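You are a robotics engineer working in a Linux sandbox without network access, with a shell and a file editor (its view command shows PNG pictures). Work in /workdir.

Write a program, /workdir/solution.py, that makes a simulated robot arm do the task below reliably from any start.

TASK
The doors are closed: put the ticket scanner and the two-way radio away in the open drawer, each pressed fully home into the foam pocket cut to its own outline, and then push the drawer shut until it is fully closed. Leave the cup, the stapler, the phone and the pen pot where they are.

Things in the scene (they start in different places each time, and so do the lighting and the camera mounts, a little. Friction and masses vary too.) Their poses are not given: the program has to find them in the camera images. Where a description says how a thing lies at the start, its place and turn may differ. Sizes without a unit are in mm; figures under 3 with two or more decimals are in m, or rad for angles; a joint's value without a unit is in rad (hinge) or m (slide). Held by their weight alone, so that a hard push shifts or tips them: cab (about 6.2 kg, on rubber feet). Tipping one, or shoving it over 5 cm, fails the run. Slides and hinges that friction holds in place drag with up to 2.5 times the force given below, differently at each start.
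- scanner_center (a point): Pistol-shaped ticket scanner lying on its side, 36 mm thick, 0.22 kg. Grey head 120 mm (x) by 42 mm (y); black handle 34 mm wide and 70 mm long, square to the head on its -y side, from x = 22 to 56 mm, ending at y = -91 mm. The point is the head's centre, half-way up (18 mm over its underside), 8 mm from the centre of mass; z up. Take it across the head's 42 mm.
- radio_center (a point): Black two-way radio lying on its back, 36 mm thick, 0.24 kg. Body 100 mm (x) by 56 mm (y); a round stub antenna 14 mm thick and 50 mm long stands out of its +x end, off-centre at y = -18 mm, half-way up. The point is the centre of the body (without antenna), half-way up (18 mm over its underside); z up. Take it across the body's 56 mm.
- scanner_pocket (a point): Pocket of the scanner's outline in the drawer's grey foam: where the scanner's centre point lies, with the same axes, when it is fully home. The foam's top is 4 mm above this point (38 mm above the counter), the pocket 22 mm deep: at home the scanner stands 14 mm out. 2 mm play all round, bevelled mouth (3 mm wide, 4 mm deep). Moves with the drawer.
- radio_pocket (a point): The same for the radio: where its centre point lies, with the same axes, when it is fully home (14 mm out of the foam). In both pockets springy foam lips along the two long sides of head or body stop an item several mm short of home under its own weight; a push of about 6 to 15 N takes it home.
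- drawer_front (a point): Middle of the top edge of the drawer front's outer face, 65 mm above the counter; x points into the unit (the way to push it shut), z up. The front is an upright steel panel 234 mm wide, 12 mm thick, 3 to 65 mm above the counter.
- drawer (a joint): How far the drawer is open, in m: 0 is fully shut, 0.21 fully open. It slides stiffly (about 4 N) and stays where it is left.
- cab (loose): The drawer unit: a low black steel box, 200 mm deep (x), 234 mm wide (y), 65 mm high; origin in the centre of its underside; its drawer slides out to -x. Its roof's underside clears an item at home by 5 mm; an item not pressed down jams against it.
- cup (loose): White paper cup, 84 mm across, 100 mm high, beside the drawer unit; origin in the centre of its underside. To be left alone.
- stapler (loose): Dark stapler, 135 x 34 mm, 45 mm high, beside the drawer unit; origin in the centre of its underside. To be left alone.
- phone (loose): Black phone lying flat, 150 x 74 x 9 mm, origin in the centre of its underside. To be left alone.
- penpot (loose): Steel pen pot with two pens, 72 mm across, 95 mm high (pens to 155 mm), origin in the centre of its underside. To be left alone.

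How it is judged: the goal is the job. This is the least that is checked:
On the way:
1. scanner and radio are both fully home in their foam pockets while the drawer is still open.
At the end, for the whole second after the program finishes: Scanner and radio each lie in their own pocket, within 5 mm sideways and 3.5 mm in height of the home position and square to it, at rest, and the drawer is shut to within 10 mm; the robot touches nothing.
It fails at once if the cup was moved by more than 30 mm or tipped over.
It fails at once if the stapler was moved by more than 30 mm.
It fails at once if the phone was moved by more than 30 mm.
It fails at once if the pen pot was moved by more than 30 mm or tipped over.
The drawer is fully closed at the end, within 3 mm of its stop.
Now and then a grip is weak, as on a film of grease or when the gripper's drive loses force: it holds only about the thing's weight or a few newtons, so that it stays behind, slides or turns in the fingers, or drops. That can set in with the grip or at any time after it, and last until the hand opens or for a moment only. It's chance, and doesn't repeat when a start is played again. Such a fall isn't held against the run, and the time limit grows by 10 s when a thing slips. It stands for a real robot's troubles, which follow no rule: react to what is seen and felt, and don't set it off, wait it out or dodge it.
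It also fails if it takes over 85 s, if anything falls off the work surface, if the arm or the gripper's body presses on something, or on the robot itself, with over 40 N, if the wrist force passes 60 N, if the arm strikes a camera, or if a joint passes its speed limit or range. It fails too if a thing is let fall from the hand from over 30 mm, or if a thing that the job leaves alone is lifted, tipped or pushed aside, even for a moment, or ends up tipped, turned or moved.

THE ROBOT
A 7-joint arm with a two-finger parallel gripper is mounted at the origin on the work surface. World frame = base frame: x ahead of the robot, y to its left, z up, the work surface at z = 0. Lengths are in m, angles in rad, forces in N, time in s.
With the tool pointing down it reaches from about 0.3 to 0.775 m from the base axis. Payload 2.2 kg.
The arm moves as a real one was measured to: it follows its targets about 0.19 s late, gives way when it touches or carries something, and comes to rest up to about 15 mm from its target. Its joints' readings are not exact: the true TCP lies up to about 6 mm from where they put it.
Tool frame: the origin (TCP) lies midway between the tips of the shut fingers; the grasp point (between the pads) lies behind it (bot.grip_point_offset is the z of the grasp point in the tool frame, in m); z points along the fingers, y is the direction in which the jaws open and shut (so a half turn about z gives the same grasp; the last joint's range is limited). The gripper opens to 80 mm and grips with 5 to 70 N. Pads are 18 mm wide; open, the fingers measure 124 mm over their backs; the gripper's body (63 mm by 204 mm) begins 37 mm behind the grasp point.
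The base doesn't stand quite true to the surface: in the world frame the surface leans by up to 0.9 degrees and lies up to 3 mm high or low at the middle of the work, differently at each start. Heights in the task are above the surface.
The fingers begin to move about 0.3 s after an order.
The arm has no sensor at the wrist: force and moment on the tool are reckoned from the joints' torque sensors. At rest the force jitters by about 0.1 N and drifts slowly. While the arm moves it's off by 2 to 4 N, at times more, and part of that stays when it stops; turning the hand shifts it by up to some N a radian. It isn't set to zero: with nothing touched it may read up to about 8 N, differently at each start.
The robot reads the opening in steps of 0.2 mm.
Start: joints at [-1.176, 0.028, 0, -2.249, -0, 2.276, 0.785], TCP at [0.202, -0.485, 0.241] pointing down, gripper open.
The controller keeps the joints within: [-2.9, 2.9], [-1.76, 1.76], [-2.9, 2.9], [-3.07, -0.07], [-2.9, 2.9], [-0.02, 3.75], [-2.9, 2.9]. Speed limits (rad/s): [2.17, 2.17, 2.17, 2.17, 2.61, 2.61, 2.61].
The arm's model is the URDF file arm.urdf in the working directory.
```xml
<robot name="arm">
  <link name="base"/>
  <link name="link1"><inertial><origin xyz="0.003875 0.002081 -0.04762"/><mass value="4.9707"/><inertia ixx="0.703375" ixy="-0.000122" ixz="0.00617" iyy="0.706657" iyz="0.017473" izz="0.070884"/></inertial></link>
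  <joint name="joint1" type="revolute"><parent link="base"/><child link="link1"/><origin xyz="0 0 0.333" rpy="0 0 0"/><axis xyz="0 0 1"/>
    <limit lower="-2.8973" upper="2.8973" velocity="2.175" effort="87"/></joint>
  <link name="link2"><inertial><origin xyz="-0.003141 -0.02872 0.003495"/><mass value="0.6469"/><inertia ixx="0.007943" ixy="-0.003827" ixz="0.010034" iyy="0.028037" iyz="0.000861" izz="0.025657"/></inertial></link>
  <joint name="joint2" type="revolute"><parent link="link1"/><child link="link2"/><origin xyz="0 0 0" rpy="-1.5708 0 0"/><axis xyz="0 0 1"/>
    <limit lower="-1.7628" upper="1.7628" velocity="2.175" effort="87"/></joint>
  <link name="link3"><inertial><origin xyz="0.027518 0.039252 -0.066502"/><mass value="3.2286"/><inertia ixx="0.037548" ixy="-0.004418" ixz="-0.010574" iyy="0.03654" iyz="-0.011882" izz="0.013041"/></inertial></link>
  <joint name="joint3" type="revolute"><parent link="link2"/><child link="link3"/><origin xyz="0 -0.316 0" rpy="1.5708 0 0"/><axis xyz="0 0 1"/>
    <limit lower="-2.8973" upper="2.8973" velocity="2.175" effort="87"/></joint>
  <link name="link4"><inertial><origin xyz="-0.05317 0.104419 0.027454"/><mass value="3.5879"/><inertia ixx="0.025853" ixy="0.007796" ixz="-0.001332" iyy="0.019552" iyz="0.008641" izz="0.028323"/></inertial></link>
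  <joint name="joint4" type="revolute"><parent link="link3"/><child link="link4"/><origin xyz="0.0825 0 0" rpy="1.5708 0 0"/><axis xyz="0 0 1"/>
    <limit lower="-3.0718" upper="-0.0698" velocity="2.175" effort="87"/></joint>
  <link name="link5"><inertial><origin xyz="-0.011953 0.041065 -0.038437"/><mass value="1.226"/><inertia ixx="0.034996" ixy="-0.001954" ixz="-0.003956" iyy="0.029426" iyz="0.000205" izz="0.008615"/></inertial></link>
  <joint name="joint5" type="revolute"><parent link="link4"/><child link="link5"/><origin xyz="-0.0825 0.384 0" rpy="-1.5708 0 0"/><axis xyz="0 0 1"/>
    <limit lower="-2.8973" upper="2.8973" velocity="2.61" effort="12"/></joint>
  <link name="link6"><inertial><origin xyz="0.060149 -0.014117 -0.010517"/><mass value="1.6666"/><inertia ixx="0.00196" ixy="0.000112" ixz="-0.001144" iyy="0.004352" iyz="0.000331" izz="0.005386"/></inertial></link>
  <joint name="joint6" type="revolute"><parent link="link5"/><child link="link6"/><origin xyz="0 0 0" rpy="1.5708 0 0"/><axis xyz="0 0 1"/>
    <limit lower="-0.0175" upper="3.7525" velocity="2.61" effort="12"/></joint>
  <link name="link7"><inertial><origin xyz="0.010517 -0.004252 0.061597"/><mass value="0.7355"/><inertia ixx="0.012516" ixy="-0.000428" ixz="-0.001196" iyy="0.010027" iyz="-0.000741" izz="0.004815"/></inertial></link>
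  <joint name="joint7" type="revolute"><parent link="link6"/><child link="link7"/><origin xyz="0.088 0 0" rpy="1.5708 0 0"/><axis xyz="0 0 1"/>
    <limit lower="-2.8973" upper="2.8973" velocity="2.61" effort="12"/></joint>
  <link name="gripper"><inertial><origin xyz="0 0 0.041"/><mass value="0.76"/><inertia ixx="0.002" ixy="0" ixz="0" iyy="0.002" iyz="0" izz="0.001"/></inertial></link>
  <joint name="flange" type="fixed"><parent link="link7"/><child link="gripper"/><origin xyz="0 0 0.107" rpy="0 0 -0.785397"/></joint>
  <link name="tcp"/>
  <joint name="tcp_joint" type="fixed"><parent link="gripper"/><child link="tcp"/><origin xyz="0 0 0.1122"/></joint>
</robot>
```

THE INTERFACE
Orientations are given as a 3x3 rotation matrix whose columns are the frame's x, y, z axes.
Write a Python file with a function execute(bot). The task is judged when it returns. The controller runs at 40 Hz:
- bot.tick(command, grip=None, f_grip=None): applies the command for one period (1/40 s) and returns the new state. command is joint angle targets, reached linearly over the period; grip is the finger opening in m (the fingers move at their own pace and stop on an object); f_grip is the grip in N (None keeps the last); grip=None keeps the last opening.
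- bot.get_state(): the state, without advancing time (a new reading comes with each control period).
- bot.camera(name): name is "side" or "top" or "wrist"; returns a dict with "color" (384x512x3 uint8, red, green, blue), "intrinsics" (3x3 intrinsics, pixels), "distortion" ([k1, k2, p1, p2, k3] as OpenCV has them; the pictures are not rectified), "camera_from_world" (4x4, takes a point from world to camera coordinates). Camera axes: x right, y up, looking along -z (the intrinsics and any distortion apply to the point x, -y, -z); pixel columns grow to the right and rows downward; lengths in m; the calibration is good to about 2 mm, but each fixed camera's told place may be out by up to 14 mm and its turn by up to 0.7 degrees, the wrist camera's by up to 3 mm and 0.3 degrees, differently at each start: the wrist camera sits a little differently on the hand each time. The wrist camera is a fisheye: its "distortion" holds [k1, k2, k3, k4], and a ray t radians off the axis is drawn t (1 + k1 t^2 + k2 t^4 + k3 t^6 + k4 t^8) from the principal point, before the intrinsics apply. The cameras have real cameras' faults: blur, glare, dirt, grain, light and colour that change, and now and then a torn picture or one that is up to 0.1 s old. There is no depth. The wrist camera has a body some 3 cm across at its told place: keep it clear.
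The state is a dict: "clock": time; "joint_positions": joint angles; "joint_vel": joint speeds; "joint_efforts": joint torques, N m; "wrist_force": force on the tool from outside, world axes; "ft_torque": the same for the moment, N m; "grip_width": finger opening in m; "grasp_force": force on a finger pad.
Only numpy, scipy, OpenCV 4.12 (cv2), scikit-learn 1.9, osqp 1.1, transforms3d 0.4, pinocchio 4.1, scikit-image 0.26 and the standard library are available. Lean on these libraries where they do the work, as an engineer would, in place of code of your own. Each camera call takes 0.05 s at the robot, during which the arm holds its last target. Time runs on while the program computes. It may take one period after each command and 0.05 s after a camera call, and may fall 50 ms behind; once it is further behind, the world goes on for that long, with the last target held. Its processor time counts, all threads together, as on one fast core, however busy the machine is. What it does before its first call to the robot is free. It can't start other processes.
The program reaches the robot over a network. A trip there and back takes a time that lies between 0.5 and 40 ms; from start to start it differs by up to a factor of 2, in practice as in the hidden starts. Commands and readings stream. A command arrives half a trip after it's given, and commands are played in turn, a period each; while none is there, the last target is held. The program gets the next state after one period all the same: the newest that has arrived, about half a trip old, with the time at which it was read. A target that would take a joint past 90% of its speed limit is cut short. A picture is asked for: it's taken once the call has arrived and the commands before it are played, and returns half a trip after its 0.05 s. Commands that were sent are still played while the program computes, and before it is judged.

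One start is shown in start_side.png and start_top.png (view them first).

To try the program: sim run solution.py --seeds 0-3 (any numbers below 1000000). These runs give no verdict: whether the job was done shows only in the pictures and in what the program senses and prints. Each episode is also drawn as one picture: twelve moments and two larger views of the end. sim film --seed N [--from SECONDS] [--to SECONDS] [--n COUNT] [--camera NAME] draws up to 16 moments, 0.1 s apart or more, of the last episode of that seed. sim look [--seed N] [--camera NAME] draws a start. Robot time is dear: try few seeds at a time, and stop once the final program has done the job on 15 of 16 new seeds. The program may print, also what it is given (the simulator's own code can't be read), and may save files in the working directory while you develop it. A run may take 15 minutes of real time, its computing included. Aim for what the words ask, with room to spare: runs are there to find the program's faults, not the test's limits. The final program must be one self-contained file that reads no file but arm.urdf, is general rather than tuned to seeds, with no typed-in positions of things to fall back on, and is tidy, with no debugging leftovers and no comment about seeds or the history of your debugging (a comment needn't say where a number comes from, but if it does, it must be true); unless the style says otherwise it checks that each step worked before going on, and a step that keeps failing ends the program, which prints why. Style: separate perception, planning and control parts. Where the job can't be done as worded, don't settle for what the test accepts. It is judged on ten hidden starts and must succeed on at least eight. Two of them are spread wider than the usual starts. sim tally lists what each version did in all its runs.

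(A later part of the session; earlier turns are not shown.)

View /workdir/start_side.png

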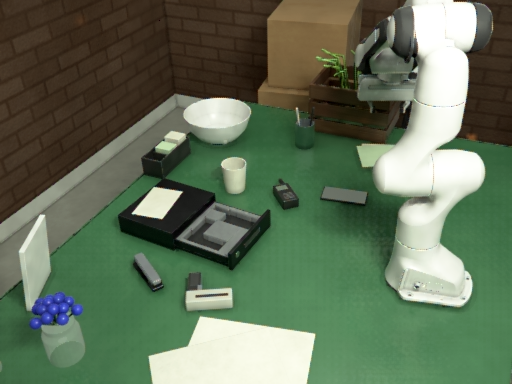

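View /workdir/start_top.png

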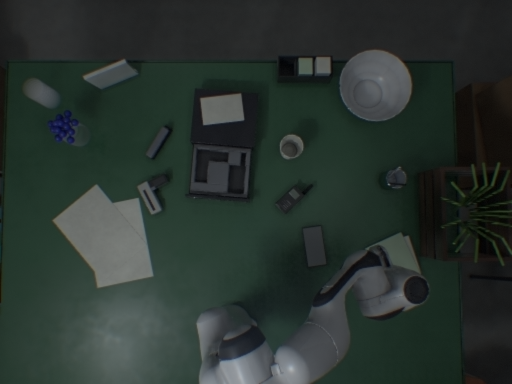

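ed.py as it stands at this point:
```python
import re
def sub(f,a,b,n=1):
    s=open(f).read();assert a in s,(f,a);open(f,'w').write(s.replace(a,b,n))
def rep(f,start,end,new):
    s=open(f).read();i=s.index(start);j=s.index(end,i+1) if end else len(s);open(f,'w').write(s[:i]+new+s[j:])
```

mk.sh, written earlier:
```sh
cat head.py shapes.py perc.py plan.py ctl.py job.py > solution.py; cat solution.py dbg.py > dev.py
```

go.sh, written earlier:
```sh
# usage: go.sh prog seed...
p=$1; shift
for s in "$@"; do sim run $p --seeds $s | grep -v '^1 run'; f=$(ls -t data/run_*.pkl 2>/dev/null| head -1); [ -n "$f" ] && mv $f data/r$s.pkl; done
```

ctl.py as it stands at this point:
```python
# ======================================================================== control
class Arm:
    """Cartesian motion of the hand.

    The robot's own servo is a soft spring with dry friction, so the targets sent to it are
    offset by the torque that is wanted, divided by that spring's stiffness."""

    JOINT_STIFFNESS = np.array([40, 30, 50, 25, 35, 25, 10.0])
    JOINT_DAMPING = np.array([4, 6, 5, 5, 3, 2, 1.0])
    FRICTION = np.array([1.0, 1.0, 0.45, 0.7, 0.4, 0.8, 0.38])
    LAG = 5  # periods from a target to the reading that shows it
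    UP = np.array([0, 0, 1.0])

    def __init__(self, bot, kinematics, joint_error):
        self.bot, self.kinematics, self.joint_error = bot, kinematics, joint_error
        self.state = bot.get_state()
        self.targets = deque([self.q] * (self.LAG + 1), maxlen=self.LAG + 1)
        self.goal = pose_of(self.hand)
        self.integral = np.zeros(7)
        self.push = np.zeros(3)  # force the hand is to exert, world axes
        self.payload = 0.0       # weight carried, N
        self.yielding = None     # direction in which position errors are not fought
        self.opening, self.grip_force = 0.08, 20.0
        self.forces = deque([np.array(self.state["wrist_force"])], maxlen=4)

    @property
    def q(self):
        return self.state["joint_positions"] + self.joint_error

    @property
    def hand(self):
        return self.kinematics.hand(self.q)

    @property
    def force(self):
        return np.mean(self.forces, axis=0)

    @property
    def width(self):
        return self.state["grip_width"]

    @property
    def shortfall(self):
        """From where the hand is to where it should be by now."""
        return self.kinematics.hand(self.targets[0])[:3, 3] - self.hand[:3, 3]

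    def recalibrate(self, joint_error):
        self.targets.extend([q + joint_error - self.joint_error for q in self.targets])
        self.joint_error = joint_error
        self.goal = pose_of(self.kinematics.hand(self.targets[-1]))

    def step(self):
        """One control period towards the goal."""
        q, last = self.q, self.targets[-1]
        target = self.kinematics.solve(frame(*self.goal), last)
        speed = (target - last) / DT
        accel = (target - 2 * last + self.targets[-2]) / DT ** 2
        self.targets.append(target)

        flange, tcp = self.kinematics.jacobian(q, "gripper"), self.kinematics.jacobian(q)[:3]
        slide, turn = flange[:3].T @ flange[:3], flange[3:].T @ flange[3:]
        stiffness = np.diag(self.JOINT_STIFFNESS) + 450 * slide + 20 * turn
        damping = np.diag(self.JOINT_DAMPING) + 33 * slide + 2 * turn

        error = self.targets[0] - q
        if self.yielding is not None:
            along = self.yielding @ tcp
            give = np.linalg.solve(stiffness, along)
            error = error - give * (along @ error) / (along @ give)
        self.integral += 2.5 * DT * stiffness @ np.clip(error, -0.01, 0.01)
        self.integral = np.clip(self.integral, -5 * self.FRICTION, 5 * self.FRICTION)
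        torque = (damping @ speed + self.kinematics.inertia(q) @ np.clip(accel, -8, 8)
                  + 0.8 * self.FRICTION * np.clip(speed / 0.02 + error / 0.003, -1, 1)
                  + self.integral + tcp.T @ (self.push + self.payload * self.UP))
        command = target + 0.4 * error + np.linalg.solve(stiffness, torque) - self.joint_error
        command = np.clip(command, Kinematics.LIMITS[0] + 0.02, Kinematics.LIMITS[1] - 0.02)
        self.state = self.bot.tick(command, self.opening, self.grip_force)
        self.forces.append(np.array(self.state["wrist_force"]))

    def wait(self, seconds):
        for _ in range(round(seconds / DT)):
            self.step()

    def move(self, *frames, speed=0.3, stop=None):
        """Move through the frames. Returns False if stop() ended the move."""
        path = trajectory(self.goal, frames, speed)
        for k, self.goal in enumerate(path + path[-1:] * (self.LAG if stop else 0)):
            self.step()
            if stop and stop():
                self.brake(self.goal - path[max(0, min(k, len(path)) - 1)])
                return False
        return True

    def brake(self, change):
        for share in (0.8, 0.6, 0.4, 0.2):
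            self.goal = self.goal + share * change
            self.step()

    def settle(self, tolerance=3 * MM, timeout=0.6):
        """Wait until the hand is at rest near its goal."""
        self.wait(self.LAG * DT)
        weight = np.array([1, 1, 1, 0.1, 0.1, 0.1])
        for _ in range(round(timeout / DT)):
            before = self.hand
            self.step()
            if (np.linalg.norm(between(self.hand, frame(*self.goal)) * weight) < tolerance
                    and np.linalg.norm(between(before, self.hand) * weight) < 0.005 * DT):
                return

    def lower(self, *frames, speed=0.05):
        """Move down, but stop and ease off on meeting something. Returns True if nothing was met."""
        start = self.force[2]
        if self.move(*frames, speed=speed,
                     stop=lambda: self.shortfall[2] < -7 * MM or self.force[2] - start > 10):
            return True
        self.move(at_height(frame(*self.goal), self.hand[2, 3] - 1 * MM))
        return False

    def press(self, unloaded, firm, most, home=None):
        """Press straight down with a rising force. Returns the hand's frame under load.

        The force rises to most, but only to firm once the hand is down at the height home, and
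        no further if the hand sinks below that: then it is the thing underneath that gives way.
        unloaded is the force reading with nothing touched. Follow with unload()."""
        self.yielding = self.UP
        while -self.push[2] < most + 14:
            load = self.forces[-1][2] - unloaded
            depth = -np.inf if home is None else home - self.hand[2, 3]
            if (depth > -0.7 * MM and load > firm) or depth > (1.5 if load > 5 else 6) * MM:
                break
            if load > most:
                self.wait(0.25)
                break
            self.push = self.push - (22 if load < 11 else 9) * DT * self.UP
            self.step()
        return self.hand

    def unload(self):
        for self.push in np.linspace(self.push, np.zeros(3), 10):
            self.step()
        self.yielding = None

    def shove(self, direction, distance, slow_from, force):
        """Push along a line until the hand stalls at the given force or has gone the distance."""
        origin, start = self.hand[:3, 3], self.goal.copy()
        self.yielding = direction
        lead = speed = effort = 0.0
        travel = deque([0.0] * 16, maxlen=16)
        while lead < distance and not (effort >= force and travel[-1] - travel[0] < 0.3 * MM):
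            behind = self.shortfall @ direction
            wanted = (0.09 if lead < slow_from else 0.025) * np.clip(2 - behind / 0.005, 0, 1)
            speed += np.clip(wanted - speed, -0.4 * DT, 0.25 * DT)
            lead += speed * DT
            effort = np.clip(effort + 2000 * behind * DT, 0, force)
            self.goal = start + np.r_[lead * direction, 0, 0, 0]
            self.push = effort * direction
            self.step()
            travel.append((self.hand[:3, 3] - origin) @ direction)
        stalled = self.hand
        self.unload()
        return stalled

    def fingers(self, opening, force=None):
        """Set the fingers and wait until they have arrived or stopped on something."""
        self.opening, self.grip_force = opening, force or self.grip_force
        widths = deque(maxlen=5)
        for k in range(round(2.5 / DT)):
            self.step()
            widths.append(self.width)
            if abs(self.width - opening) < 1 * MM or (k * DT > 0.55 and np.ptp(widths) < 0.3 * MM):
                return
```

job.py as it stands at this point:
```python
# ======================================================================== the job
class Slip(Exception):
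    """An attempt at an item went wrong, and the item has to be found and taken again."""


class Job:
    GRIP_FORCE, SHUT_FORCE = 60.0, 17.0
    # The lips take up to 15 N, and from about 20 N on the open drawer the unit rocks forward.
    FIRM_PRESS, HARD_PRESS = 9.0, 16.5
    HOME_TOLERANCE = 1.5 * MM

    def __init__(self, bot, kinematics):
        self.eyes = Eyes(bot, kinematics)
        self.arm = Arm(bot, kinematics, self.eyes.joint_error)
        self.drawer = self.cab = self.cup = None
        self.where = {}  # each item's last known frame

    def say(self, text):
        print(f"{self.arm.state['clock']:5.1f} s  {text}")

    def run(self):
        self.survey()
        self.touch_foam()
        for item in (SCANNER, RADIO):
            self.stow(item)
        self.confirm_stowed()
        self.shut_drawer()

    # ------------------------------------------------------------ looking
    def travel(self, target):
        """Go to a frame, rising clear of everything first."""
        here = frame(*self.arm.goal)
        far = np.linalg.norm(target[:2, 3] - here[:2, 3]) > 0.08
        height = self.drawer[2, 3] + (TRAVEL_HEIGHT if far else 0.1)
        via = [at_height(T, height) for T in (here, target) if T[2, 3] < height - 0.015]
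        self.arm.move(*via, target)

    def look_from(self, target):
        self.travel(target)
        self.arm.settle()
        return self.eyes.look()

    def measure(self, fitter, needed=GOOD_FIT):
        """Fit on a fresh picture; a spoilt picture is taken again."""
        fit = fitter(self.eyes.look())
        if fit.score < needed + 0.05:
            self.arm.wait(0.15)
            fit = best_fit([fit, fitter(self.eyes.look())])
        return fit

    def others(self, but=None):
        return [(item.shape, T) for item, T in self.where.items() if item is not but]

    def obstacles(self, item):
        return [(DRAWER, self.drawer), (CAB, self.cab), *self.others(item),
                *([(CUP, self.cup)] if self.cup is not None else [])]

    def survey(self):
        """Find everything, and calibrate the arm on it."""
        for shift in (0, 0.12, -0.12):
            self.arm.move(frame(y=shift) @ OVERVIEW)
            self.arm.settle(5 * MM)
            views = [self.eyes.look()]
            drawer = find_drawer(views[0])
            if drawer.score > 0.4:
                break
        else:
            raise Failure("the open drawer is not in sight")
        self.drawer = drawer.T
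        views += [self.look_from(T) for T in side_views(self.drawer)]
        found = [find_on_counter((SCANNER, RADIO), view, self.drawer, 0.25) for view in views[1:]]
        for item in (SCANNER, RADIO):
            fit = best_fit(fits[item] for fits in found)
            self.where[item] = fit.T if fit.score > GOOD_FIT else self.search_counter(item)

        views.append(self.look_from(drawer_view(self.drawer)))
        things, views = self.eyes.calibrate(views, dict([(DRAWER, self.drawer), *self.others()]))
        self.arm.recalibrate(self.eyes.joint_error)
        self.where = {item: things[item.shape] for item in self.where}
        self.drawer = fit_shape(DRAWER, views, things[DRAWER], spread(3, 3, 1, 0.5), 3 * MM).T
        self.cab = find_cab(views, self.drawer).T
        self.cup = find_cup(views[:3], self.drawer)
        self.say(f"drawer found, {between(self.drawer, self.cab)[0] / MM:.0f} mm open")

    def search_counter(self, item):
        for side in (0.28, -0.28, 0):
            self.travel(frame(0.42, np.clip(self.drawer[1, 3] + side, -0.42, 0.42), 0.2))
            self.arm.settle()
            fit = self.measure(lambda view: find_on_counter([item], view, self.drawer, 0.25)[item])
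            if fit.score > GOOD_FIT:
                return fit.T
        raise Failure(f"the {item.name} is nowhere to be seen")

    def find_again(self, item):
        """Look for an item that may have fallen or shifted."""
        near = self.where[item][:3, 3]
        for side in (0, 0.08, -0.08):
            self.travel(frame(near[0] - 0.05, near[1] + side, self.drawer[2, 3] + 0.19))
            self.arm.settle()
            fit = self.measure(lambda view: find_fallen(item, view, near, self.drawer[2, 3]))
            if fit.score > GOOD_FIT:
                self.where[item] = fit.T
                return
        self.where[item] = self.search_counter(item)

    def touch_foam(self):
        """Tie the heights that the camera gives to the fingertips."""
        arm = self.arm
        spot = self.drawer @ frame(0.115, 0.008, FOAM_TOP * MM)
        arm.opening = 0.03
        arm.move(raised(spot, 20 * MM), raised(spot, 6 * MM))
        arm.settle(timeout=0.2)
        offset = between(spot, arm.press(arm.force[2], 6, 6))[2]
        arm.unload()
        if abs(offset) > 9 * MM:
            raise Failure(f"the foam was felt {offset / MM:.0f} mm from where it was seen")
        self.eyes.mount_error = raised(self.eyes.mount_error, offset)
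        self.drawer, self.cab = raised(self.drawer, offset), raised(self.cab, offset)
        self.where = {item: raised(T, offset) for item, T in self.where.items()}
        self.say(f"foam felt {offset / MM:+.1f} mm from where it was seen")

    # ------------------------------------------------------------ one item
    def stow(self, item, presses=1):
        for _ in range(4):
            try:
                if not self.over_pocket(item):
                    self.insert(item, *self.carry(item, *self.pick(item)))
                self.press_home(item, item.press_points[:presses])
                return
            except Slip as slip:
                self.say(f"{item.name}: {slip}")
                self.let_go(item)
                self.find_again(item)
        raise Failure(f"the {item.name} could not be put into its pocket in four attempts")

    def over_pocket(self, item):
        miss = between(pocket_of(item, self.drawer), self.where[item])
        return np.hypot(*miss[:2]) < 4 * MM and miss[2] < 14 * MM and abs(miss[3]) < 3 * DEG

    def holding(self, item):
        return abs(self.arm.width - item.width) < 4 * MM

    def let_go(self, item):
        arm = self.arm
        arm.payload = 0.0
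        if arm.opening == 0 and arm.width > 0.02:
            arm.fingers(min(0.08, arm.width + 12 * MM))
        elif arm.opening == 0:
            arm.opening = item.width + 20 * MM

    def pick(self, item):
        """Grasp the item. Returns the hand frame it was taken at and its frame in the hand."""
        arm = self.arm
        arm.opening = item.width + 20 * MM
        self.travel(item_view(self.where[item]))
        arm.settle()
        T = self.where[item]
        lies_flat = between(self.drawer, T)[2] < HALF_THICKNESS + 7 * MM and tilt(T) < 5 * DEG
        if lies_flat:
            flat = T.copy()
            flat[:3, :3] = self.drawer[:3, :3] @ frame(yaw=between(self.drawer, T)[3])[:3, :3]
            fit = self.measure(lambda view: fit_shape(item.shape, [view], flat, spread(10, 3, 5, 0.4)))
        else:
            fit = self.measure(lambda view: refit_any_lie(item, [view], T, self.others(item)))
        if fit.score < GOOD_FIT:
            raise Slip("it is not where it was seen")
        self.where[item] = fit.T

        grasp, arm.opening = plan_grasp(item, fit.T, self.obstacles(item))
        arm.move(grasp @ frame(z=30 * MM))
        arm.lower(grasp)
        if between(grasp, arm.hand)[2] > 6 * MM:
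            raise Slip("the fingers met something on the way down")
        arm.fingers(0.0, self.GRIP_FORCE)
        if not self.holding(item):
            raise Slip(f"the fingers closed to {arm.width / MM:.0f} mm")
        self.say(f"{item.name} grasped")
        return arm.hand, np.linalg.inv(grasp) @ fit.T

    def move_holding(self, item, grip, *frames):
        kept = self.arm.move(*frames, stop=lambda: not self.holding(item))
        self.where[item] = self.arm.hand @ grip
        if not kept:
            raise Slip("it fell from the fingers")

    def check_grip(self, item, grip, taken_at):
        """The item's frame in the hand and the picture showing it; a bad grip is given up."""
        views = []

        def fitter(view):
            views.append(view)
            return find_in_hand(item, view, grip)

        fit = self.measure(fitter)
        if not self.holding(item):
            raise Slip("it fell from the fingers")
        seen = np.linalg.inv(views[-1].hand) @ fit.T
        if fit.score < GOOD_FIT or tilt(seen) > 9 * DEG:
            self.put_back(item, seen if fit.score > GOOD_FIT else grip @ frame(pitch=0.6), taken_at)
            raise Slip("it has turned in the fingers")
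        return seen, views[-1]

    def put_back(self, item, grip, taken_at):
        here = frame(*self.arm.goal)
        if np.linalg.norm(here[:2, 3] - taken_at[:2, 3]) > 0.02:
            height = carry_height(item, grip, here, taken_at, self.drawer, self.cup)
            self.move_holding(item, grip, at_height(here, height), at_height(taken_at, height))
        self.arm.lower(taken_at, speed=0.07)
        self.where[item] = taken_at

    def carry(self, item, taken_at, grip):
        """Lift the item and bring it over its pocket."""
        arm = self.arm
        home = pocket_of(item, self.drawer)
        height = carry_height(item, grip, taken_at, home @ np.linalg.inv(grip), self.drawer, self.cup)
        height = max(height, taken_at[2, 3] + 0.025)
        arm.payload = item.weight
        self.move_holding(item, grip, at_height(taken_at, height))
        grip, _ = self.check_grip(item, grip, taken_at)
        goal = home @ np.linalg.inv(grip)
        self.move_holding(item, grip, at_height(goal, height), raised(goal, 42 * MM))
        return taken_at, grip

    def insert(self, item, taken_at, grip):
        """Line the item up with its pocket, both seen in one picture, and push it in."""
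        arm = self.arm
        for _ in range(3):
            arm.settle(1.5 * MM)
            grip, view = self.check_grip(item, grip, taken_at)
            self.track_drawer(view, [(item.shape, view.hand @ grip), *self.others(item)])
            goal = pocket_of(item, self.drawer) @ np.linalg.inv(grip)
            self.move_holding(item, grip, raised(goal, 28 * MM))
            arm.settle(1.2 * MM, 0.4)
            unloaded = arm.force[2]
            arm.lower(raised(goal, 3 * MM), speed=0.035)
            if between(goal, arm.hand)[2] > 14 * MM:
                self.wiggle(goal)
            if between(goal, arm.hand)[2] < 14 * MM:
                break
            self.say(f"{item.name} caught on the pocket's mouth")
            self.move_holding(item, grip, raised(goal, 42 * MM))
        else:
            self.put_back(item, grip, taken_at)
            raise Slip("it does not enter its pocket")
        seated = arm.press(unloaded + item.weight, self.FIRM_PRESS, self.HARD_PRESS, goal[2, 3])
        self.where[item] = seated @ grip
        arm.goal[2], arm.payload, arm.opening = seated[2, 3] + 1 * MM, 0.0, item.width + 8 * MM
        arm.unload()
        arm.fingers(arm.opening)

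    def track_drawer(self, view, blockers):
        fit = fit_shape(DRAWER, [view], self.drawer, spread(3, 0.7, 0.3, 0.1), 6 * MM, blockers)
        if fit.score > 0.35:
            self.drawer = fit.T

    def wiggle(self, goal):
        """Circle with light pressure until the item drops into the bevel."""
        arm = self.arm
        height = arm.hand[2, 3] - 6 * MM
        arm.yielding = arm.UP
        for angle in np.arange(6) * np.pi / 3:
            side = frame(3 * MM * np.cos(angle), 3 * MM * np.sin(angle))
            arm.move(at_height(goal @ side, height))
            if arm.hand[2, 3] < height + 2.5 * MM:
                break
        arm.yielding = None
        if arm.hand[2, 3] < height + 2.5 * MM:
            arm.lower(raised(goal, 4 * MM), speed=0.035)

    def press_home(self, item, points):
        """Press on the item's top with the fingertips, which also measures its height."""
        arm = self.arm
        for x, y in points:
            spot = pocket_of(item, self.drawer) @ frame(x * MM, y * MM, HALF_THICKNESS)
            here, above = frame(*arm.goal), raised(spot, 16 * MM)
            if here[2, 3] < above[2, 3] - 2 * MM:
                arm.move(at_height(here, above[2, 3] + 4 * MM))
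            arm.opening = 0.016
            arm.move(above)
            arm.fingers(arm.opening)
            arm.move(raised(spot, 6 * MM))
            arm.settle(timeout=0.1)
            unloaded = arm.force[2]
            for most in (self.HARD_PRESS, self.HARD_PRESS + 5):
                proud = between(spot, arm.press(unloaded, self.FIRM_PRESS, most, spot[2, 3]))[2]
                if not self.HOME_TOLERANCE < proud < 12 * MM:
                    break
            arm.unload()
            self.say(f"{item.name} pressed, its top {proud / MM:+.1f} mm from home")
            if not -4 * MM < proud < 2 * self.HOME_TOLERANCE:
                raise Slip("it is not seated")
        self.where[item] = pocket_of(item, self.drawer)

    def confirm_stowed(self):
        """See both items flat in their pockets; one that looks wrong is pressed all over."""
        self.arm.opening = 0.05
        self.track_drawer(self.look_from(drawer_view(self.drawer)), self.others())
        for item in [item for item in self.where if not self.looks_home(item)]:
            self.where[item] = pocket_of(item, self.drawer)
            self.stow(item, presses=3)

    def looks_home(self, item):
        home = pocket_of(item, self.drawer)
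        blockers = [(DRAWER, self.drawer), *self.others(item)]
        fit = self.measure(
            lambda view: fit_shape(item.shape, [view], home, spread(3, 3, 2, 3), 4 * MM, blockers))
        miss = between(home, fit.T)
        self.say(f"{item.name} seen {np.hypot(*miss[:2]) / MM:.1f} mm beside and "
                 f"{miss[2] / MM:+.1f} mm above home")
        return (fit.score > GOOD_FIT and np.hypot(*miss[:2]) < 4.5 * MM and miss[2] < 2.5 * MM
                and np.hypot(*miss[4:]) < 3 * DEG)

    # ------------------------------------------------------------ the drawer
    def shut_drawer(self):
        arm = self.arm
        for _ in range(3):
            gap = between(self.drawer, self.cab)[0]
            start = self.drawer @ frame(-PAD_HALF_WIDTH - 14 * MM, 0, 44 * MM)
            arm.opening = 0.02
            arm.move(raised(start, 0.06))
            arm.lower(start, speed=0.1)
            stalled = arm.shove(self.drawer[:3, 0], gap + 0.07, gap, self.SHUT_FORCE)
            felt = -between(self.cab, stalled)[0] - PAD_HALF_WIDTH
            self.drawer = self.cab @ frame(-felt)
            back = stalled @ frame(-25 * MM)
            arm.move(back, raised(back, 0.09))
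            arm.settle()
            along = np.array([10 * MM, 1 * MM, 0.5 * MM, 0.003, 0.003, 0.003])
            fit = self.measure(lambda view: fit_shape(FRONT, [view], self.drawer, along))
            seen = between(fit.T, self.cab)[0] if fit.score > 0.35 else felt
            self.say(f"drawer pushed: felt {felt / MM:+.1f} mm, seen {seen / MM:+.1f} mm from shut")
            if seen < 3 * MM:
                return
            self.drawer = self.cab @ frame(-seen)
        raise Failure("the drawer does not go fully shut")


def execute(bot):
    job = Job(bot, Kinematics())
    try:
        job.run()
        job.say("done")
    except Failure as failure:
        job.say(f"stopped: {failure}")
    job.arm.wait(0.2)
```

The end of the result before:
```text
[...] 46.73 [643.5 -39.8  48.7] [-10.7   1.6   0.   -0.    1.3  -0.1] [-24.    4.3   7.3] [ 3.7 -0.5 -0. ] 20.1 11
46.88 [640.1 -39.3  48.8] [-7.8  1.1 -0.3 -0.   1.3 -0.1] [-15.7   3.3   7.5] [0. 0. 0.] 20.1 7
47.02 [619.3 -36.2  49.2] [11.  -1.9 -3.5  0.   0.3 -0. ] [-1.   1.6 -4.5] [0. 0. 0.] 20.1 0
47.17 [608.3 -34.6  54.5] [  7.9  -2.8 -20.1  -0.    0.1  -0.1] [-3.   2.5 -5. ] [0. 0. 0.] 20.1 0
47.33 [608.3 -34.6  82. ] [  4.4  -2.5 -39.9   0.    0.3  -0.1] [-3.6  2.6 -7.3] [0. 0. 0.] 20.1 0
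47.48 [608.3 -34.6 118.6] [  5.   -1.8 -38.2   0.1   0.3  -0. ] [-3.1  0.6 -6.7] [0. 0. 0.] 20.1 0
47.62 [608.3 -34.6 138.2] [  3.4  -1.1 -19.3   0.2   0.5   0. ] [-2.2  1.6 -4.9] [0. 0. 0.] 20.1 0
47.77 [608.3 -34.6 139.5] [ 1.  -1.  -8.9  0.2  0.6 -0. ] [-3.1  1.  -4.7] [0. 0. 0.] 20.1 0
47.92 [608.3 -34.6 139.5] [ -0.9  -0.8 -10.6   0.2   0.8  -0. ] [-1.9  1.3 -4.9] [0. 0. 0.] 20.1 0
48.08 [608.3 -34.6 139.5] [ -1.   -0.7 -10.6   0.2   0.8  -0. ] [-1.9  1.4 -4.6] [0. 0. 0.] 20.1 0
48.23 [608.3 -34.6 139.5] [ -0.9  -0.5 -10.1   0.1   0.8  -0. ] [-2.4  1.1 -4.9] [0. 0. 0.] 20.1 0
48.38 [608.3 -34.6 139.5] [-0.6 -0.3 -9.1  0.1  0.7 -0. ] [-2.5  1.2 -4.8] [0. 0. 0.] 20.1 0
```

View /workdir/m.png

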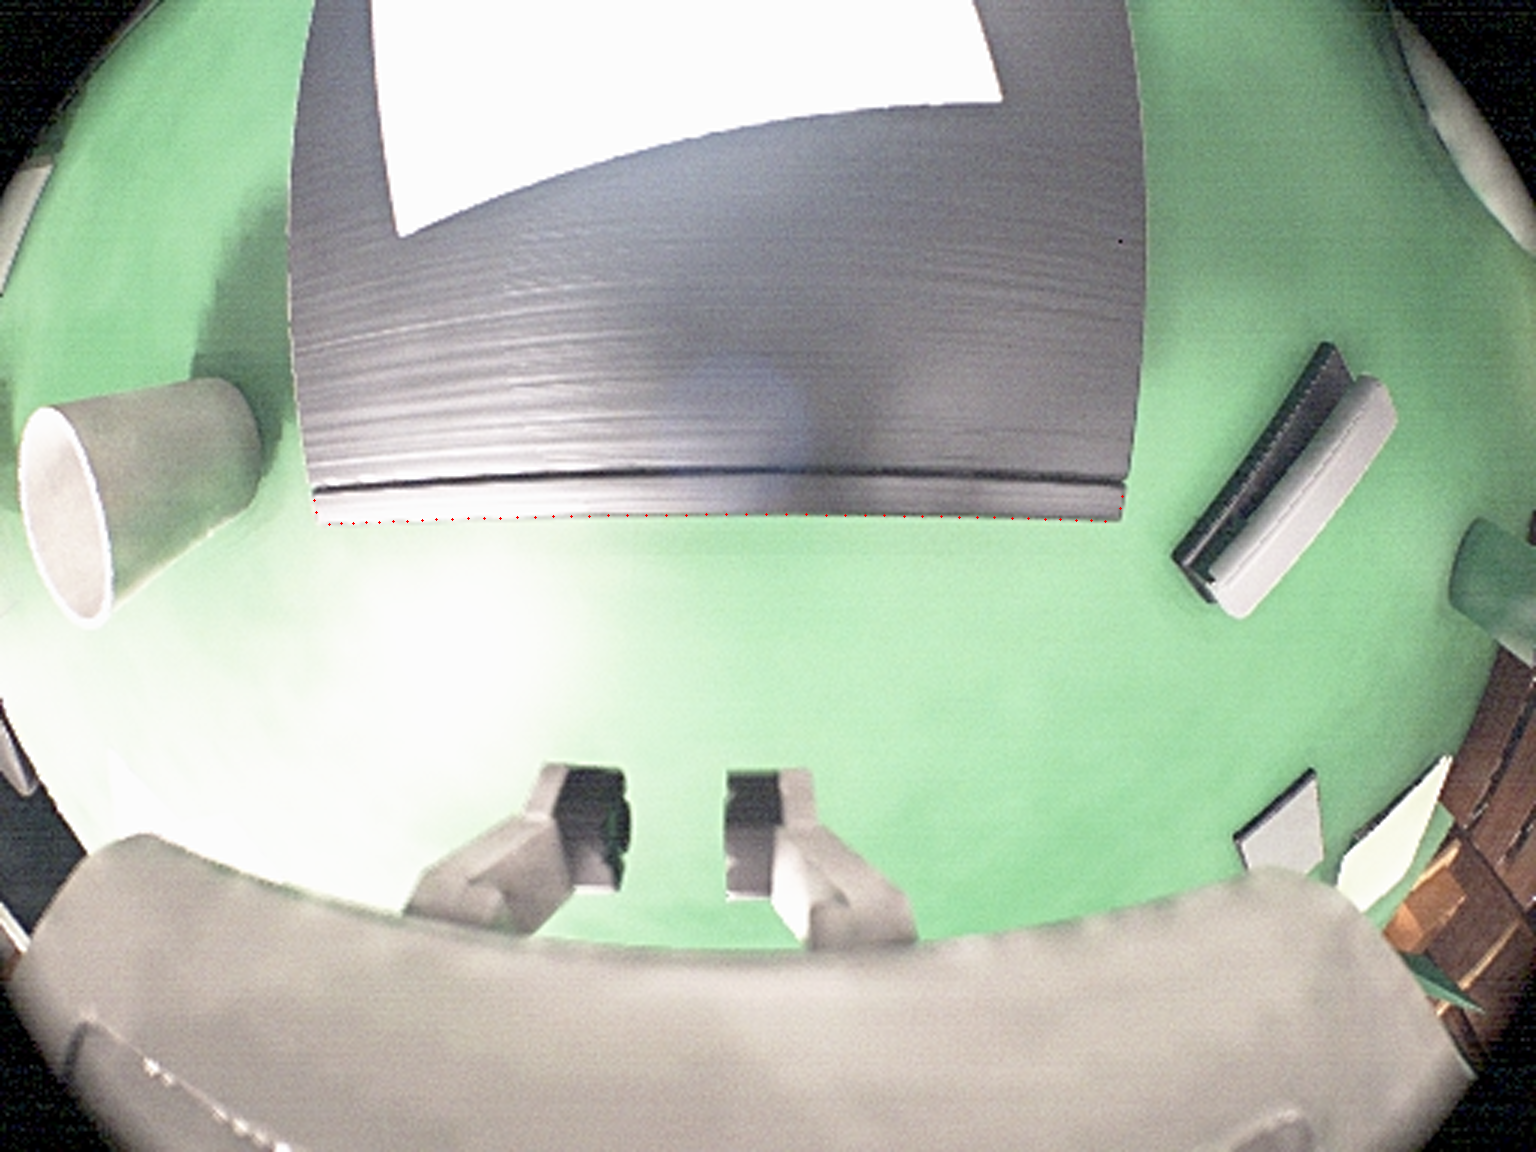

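```bash
cd /workdir; python3 - <<'E'
from ed import *
rep('ctl.py','    def unload','    def fingers','''    def give_way(self, direction):
        """Begin a contact: stop fighting position errors along the direction."""
        if self.yielding is None:
            self.free_integral = self.integral.copy()
        self.yielding = direction

    def unload(self):
        """End a contact."""
        fade = np.linspace(np.r_[self.push, self.integral], np.r_[0, 0, 0, self.free_integral], 10)
        for values in fade:
            self.push, self.integral = values[:3], values[3:]
            self.step()
        self.yielding = None

    def shove(self, direction, distance, slow_from, force):
        """Push along a line until the hand stalls at the given force or has gone the distance.
        Returns the hand's frame then."""
        start, unloaded = self.goal.copy(), self.force
        self.give_way(direction)
        lead = speed = effort = 0.0
        track = deque([-np.inf] * 12, maxlen=12)
        while lead < distance:
            behind, load = self.shortfall @ direction, (unloaded - self.force) @ direction
            track.append(self.hand[:3, 3] @ direction)
            if (load > force or effort >= force) and track[-1] - track[0] < 0.3 * MM:
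                break
            wanted = (0.09 if lead < slow_from else 0.025) * np.clip(2 - behind / 0.005, 0, 1)
            speed += np.clip(wanted - speed, -0.4 * DT, 0.25 * DT)
            lead += speed * DT
            if load < force:
                effort = np.clip(effort + 2000 * behind * DT, 0, force)
            self.goal, self.push = start + np.r_[lead * direction, 0, 0, 0], effort * direction
            self.step()
        stalled = self.hand
        self.unload()
        return stalled

''')
sub('ctl.py','        self.yielding = self.UP\n','        self.give_way(self.UP)\n')
sub('ctl.py','self.integral = np.zeros(7)','self.integral, self.free_integral = np.zeros(7), np.zeros(7)')
sub('job.py','arm.yielding = arm.UP','arm.give_way(arm.UP)')
sub('job.py','        arm.yielding = None\n','        arm.unload()\n')
sub('job.py','return (fit.score > GOOD_FIT and np.hypot','return (fit.score > 0.35 and np.hypot')
sub('job.py','60.0, 17.0','60.0, 16.0')
E
sh mk.sh; sh go.sh dev.py 1 5 21 9
```

```text
seed 1: ran (51.13 s, 0.94 s of it while the program computed)
  peaks (forces smoothed over 0.04 s; joint_speed as a share of its limit): {'wrist_N': 15.09, 'joint_speed': 0.59}
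  printed:
      6.1 s  drawer found, 196 mm open
              [ 0.    0.29  0.09  0.55  1.14 -0.21  1.56] [ 0.32  0.08  0.   -0.01 -0.04 -0.03] [424.29  96.24   0.43   7.47   0.53  -0.12] cup [ 0.66 -0.12]
             press dz -4.0 dF 8.5 over home 0.0 [-1.79 -0.57 -4.37 -0.07  0.39 -0.05]
      8.4 s  foam felt +1.6 mm from where it was seen
             10.5 fit 0.80 in hand [ 26.37  -0.87 -89.72  -0.4    0.54   0.07] world [ 440.76 -153.09   21.03   12.95    0.63   -0.  ] gf 0 w 61.9
     12.5 s  scanner grasped
             13.2 fit 0.78 in hand [-3.69  1.37 -5.25 -0.16  0.01  0.  ] world [ 440.17 -152.15   99.39   12.77    0.68   -0.21] gf 60 w 41.4
             15.1 fit 0.70 in hand [-3.45  1.21 -5.12 -0.15 -0.    0.  ] world [536.46 182.08  76.62   7.41   0.68  -0.22] gf 60 w 41.4
             track [-1.03 -0.11 -0.01 -0.01  0.    0.  ] 
             press dz -5.8 dF 16.6 over home 1.7 [-0.21 -1.11 -1.34 -0.06  0.06 -0.07]
             press dz -7.8 dF 13.3 over home 0.4 [-3.2  -0.15 -5.64  0.08  0.46 -0.07]
     20.2 s  scanner pressed, its top +0.4 mm from home
             22.2 fit 0.66 in hand [ 26.2    0.18 -90.05   1.01   0.39  -0.27] world [394.72 358.51  19.93  -9.89   0.54  -0.28] gf 0 w 76.1
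     24.2 s  radio grasped
             25.2 fit 0.44 in hand [-0.75  2.28 -3.75  0.08 -0.08  0.09] world [394.64 360.01 100.44  -9.77   0.5   -0.18] gf 60 w 55.6
     26.5 s  radio: it has turned in the fingers
             28.3 fit 0.76 in hand [  50.02    0.11 -171.72   -9.45    2.17   -3.55] world [394.21 358.44  20.61  -9.69   2.37  -3.3 ] gf 0 w 67.6
             29.3 fit 0.65 in hand [ 25.69   2.   -89.14  -0.12   0.4   -0.16] world [394.69 359.54  20.11  -9.82   0.53  -0.29] gf 0 w 76.1
     31.3 s  radio grasped
             32.3 fit 0.42 in hand [-2.35  1.64 -5.05 -0.02 -0.    0.  ] world [393.16 360.72  99.15  -9.83   0.52  -0.32] gf 60 w 55.6
     33.6 s  radio: it has turned in the fingers
             35.4 fit 0.76 in hand [  48.41    1.02 -171.7    -9.53    2.32   -3.42] world [393.8  359.68  20.78  -9.62   2.33  -3.31] gf 0 w 67.6
             36.4 fit 0.65 in hand [ 25.85   1.85 -89.33  -0.14   0.4   -0.17] world [394.2  360.83  20.1   -9.76   0.53  -0.29] gf 0 w 76.1
     38.4 s  radio grasped
             39.3 fit 0.42 in hand [-1.68  2.54 -4.71 -0.14 -0.07  0.08] world [393.46 362.8   99.46  -9.89   0.47  -0.23] gf 60 w 55.6
     40.6 s  radio: it has turned in the fingers
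             42.4 fit 0.76 in hand [  49.71    0.06 -171.62   -9.36    2.3    -3.58] world [393.6  360.95  20.75  -9.53   2.45  -3.37] gf 0 w 67.6
             43.4 fit 0.65 in hand [ 26.01   1.72 -89.32  -0.17   0.4   -0.18] world [393.98 362.11  20.06  -9.7    0.56  -0.29] gf 0 w 76.1
     45.4 s  radio grasped
             46.4 fit 0.43 in hand [-2.16  1.69 -5.27 -0.09  0.   -0.  ] world [392.62 363.3   98.93  -9.79   0.57  -0.31] gf 44 w 55.6
     47.7 s  radio: it has turned in the fingers
             49.5 fit 0.76 in hand [  49.94   -0.01 -171.6    -9.28    2.16   -3.52] world [393.53 362.18  20.73  -9.47   2.34  -3.29] gf 0 w 67.6
     49.5 s  stopped: the radio could not be put into its pocket in four attempts
seed 1 drawn, picture: /workdir/pics/film_9_1.png
seed 5: ran (41.54 s, 0.7 s of it while the program computed)
  peaks (forces smoothed over 0.04 s; joint_speed as a share of its limit): {'wrist_N': 24.92, 'joint_speed': 0.67}
  printed:
      6.2 s  drawer found, 192 mm open
              [-0.    0.21  0.05  0.64  1.23 -0.16  0.94] [-0.43  0.42 -0.    0.03 -0.02  0.01] [457.39 129.46   0.76  -3.65  -0.44   0.75] cup [ 0.65 -0.14]
             press dz -2.1 dF 10.7 over home 0.0 [-0.7  -1.41 -2.54 -0.04  0.18 -0.16]
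      8.3 s  foam felt +3.5 mm from where it was seen
             10.6 fit 0.50 in hand [ 26.22   1.41 -89.81  -0.14   0.21   1.01] world [469.53 381.5   24.91 -50.04   0.24   0.85] gf 0 w 61.9
     12.6 s  scanner grasped
             13.4 fit 0.63 in hand [-4.58 -1.09 -3.35 -0.11 -0.   -0.01] world [468.92 381.49 103.32 -50.16   0.22   0.91] gf 60 w 41.6
             15.2 fit 0.81 in hand [-4.51 -1.07 -3.08  0.08  0.01  0.  ] world [583.77 192.09  82.22  -3.35  -0.34   0.68] gf 60 w 41.6
             track [-0.86 -0.87 -0.19  0.02  0.01  0.01] 
             press dz -6.0 dF 16.5 over home 0.7 [-0.39 -1.49 -2.28 -0.06  0.11 -0.08]
             press dz -8.1 dF 19.5 over home 0.3 [-2.98 -0.82 -5.65 -0.09  0.45 -0.19]
     20.8 s  scanner pressed, its top +0.3 mm from home
             22.9 fit 0.67 in hand [ 24.52  -0.99 -91.03  -0.04  -0.29   0.71] world [ 473.27 -124.12   18.28  -10.32   -0.27    0.77] gf 0 w 76.1
     24.9 s  radio grasped
             25.7 fit 0.63 in hand [-1.87 -0.51 -5.26 -0.4   0.01 -0.01] world [ 472.28 -123.06  101.67  -10.83   -0.38    1.05] gf 60 w 55.6
             27.3 fit 0.60 in hand [-1.77 -0.32 -5.31 -0.42  0.02 -0.  ] world [533.94  60.52  79.82  -3.8   -0.27   0.79] gf 60 w 55.6
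             track [ 0.78  0.86 -0.6   0.09  0.03 -0.02] 
             press dz -6.3 dF 23.4 over home -0.1 [-1.38 -0.01 -3.05  0.02  0.26 -0.1 ]
             press dz -5.0 dF 13.9 over home 0.6 [-3.31 -0.76 -5.32  0.1   0.56 -0.15]
     32.2 s  radio pressed, its top +0.7 mm from home
             track [ 0.01 -0.35  0.31  0.04  0.01 -0.01] 
             33.6 fit 0.62 in hand [ 46.93  52.74 -88.8   -0.54  -2.41  -0.34] world [583.3  190.73  39.91  -4.34  -2.46  -0.27] gf 0 w 49.9
     33.6 s  scanner seen 1.6 mm beside and +0.4 mm above home
             33.6 fit 0.64 in hand [  8.16 -79.89 -91.56   0.14  -0.39   2.9 ] world [535.83  60.97  36.94  -3.65  -0.44   2.98] gf 0 w 49.9
     33.6 s  radio seen 0.3 mm beside and -0.6 mm above home
             40.0 fit 0.77 in hand [  38.73   -0.81 -133.33   -0.17   -1.23    0.14] world [647.26 117.4    5.86  -3.66  -0.44   0.72] gf 0 w 20.1
     40.0 s  drawer pushed: felt +3.3 mm, seen +1.4 mm from shut
     40.0 s  done
seed 5 drawn, picture: /workdir/pics/film_10_5.png
seed 21: ran (42.83 s, 0.97 s of it while the program computed)
  peaks (forces smoothed over 0.04 s; joint_speed as a share of its limit): {'wrist_N': 23.67, 'joint_speed': 0.67}
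  printed:
      6.4 s  drawer found, 203 mm open
              [-0.    0.19  0.05  0.68  1.45 -0.18  0.86] [-0.47  0.3   0.    0.03  0.    0.04] [444.13 153.08   2.77  -6.91   0.59  -0.55] cup [0.7  0.37]
             press dz -3.2 dF 8.1 over home 0.0 [-2.04 -1.31 -4.21 -0.03  0.35 -0.12]
      8.9 s  foam felt +1.8 mm from where it was seen
             10.8 fit 0.77 in hand [ 23.91  -2.64 -87.4   -0.59   0.62   0.18] world [516.26 398.84  21.82  40.75   0.75   0.05] gf 0 w 61.9
     12.8 s  scanner grasped
             13.6 fit 0.70 in hand [-4.78 -0.36 -4.48 -0.32  0.02 -0.  ] world [516.66 398.64 103.86  40.5    0.71   0.02] gf 60 w 41.6
             15.7 fit 0.71 in hand [-4.48 -0.29 -4.29 -0.3   0.01  0.01] world [574.02 209.25  79.47  -7.13   0.69  -0.45] gf 60 w 41.6
             track [-1.05 -0.93  0.09  0.02 -0.    0.  ] 
             press dz -5.7 dF 21.9 over home 1.4 [-0.26 -1.39 -1.64 -0.04  0.1  -0.1 ]
             press dz -8.4 dF 12.1 over home 0.1 [-2.84 -1.04 -5.9   0.16  0.41 -0.25]
     20.8 s  scanner pressed, its top +0.1 mm from home
             23.3 fit 0.75 in hand [ 24.9   -1.57 -90.59  -0.05   0.8    0.1 ] world [ 438.14 -111.78   22.49   43.96    0.86    0.09] gf 0 w 76.1
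     25.4 s  radio grasped
             26.1 fit 0.73 in hand [-2.63  0.62 -4.74 -0.16  0.01  0.03] world [ 435.58 -113.46  104.02   43.94    1.06   -0.09] gf 60 w 55.6
             28.1 fit 0.73 in hand [-2.68  0.3  -4.59 -0.56 -0.   -0.  ] world [516.93  80.23  79.68  -7.54   0.75  -0.61] gf 60 w 55.6
             track [ 0.59  0.88 -0.45  0.01  0.02 -0.01] 
             press dz -6.2 dF 9.8 over home -0.7 [-1.38  0.05 -3.67 -0.06  0.28 -0.02]
             press dz -5.6 dF 14.3 over home -0.1 [-3.53 -0.89 -6.1   0.07  0.62 -0.15]
     33.2 s  radio pressed, its top -0.1 mm from home
             track [ 0.3  -0.11  0.05  0.07 -0.01  0.01] 
             34.6 fit 0.76 in hand [ 47.76  55.09 -93.86   0.19   0.39   0.69] world [573.92 208.98  35.64  -6.87   0.41   0.63] gf 0 w 49.9
     34.6 s  scanner seen 1.0 mm beside and -0.7 mm above home
             34.6 fit 0.64 in hand [  8.95 -78.87 -92.74   0.41   0.9   -0.13] world [518.95  80.81  36.93  -6.65   0.92  -0.19] gf 0 w 49.9
     34.6 s  radio seen 0.3 mm beside and -1.1 mm above home
             41.2 fit 0.68 in hand [  40.08    2.22 -132.     -0.19   -1.27    0.59] world [644.44 128.92   3.59  -6.76   0.57  -0.52] gf 0 w 20.1
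     41.2 s  drawer pushed: felt +2.7 mm, seen +1.5 mm from shut
     41.2 s  done
seed 21 drawn, picture: /workdir/pics/film_11_21.png
seed 9: ran (36.18 s, 1.12 s of it while the program computed)
  peaks (forces smoothed over 0.04 s; joint_speed as a share of its limit): {'wrist_N': 17.79, 'joint_speed': 0.66}
  printed:
             6.5 fit 0.69 in hand [  12.95  -12.86 -181.91  -46.42    0.24   -0.43] world [432.67 105.8   18.01 -46.58   0.18  -0.36] gf 0 w 80.0
      8.0 s  drawer found, 205 mm open
              [ 0.    0.2   0.1   0.5   1.21 -0.18  1.37] [-0.16 -0.25  0.   -0.   -0.01  0.01] [ 412.86 -160.98    1.18    4.62    0.19   -0.48] cup [0.62 0.1 ]
             press dz -4.8 dF 16.2 over home 0.0 [-2.04  0.93 -5.08  0.04  0.44  0.15]
     10.1 s  foam felt +0.9 mm from where it was seen
             12.1 fit 0.78 in hand [ 24.42   0.03 -90.66   0.3   -0.39  -0.48] world [ 445.08 -412.44   22.89  -43.89   -0.22   -0.5 ] gf 0 w 61.9
     14.2 s  scanner grasped
             14.9 fit 0.53 in hand [-5.12 -1.44 -8.86 -0.43 -4.76  0.07] world [ 443.7  -413.37   96.08  -44.29   -5.1    -0.48] gf 60 w 41.6
             16.9 fit 0.67 in hand [-4.84 -1.07 -9.12 -0.8  -4.77  0.11] world [529.4  -79.42  77.13   4.37   0.24  -0.41] gf 60 w 41.6
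             track [-0.99  0.11 -0.15 -0.05  0.01 -0.  ] 
             press dz -2.9 dF 14.5 over home 0.7 [-0.95  0.42 -2.39  0.05  0.24  0.08]
             press dz -8.2 dF 15.9 over home 0.2 [-3.36  0.07 -5.8  -0.02  0.54  0.07]
     22.3 s  scanner pressed, its top +0.2 mm from home
             24.9 fit 0.29 in hand [ 21.88   0.13 -88.69   0.42  -0.17  -0.42] world [430.35 107.65  20.38 -46.26  -0.15  -0.48] gf 0 w 76.1
     24.9 s  radio: it is not where it was seen
             26.1 fit 0.72 in hand [  49.51    0.85 -174.94  -46.7     3.91   -2.45] world [431.07 106.1   16.25 -46.66   3.92  -2.42] gf 0 w 76.1
             27.6 fit 0.29 in hand [ 23.28   0.79 -86.51   0.44  -0.19  -0.38] world [430.22 107.85  19.29 -46.32  -0.11  -0.47] gf 0 w 76.1
     27.6 s  radio: it is not where it was seen
             28.9 fit 0.69 in hand [  52.2    -0.62 -173.    -46.35   -0.67   -2.24] world [432.21 105.03  18.32 -46.3   -0.66  -2.21] gf 0 w 76.1
             30.4 fit 0.26 in hand [ 22.11   0.49 -87.59   0.16  -0.22  -0.4 ] world [430.31 107.66  20.26 -46.25  -0.13  -0.48] gf 0 w 76.1
     30.4 s  radio: it is not where it was seen
             31.7 fit 0.71 in hand [  50.82    0.41 -172.43  -46.34    0.62   -2.83] world [431.95 105.15  18.91 -46.27   0.61  -2.81] gf 0 w 76.1
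             33.2 fit 0.28 in hand [ 22.39   0.54 -88.     0.12  -0.22  -0.39] world [430.22 107.73  20.46 -46.25  -0.14  -0.48] gf 0 w 76.1
     33.2 s  radio: it is not where it was seen
             34.5 fit 0.72 in hand [  51.2     0.13 -172.78  -46.37   -0.08   -2.84] world [432.05 105.1   18.56 -46.3   -0.08  -2.82] gf 0 w 76.1
     34.5 s  stopped: the radio could not be put into its pocket in four attempts
seed 9 drawn, picture: /workdir/pics/film_12_9.png
```

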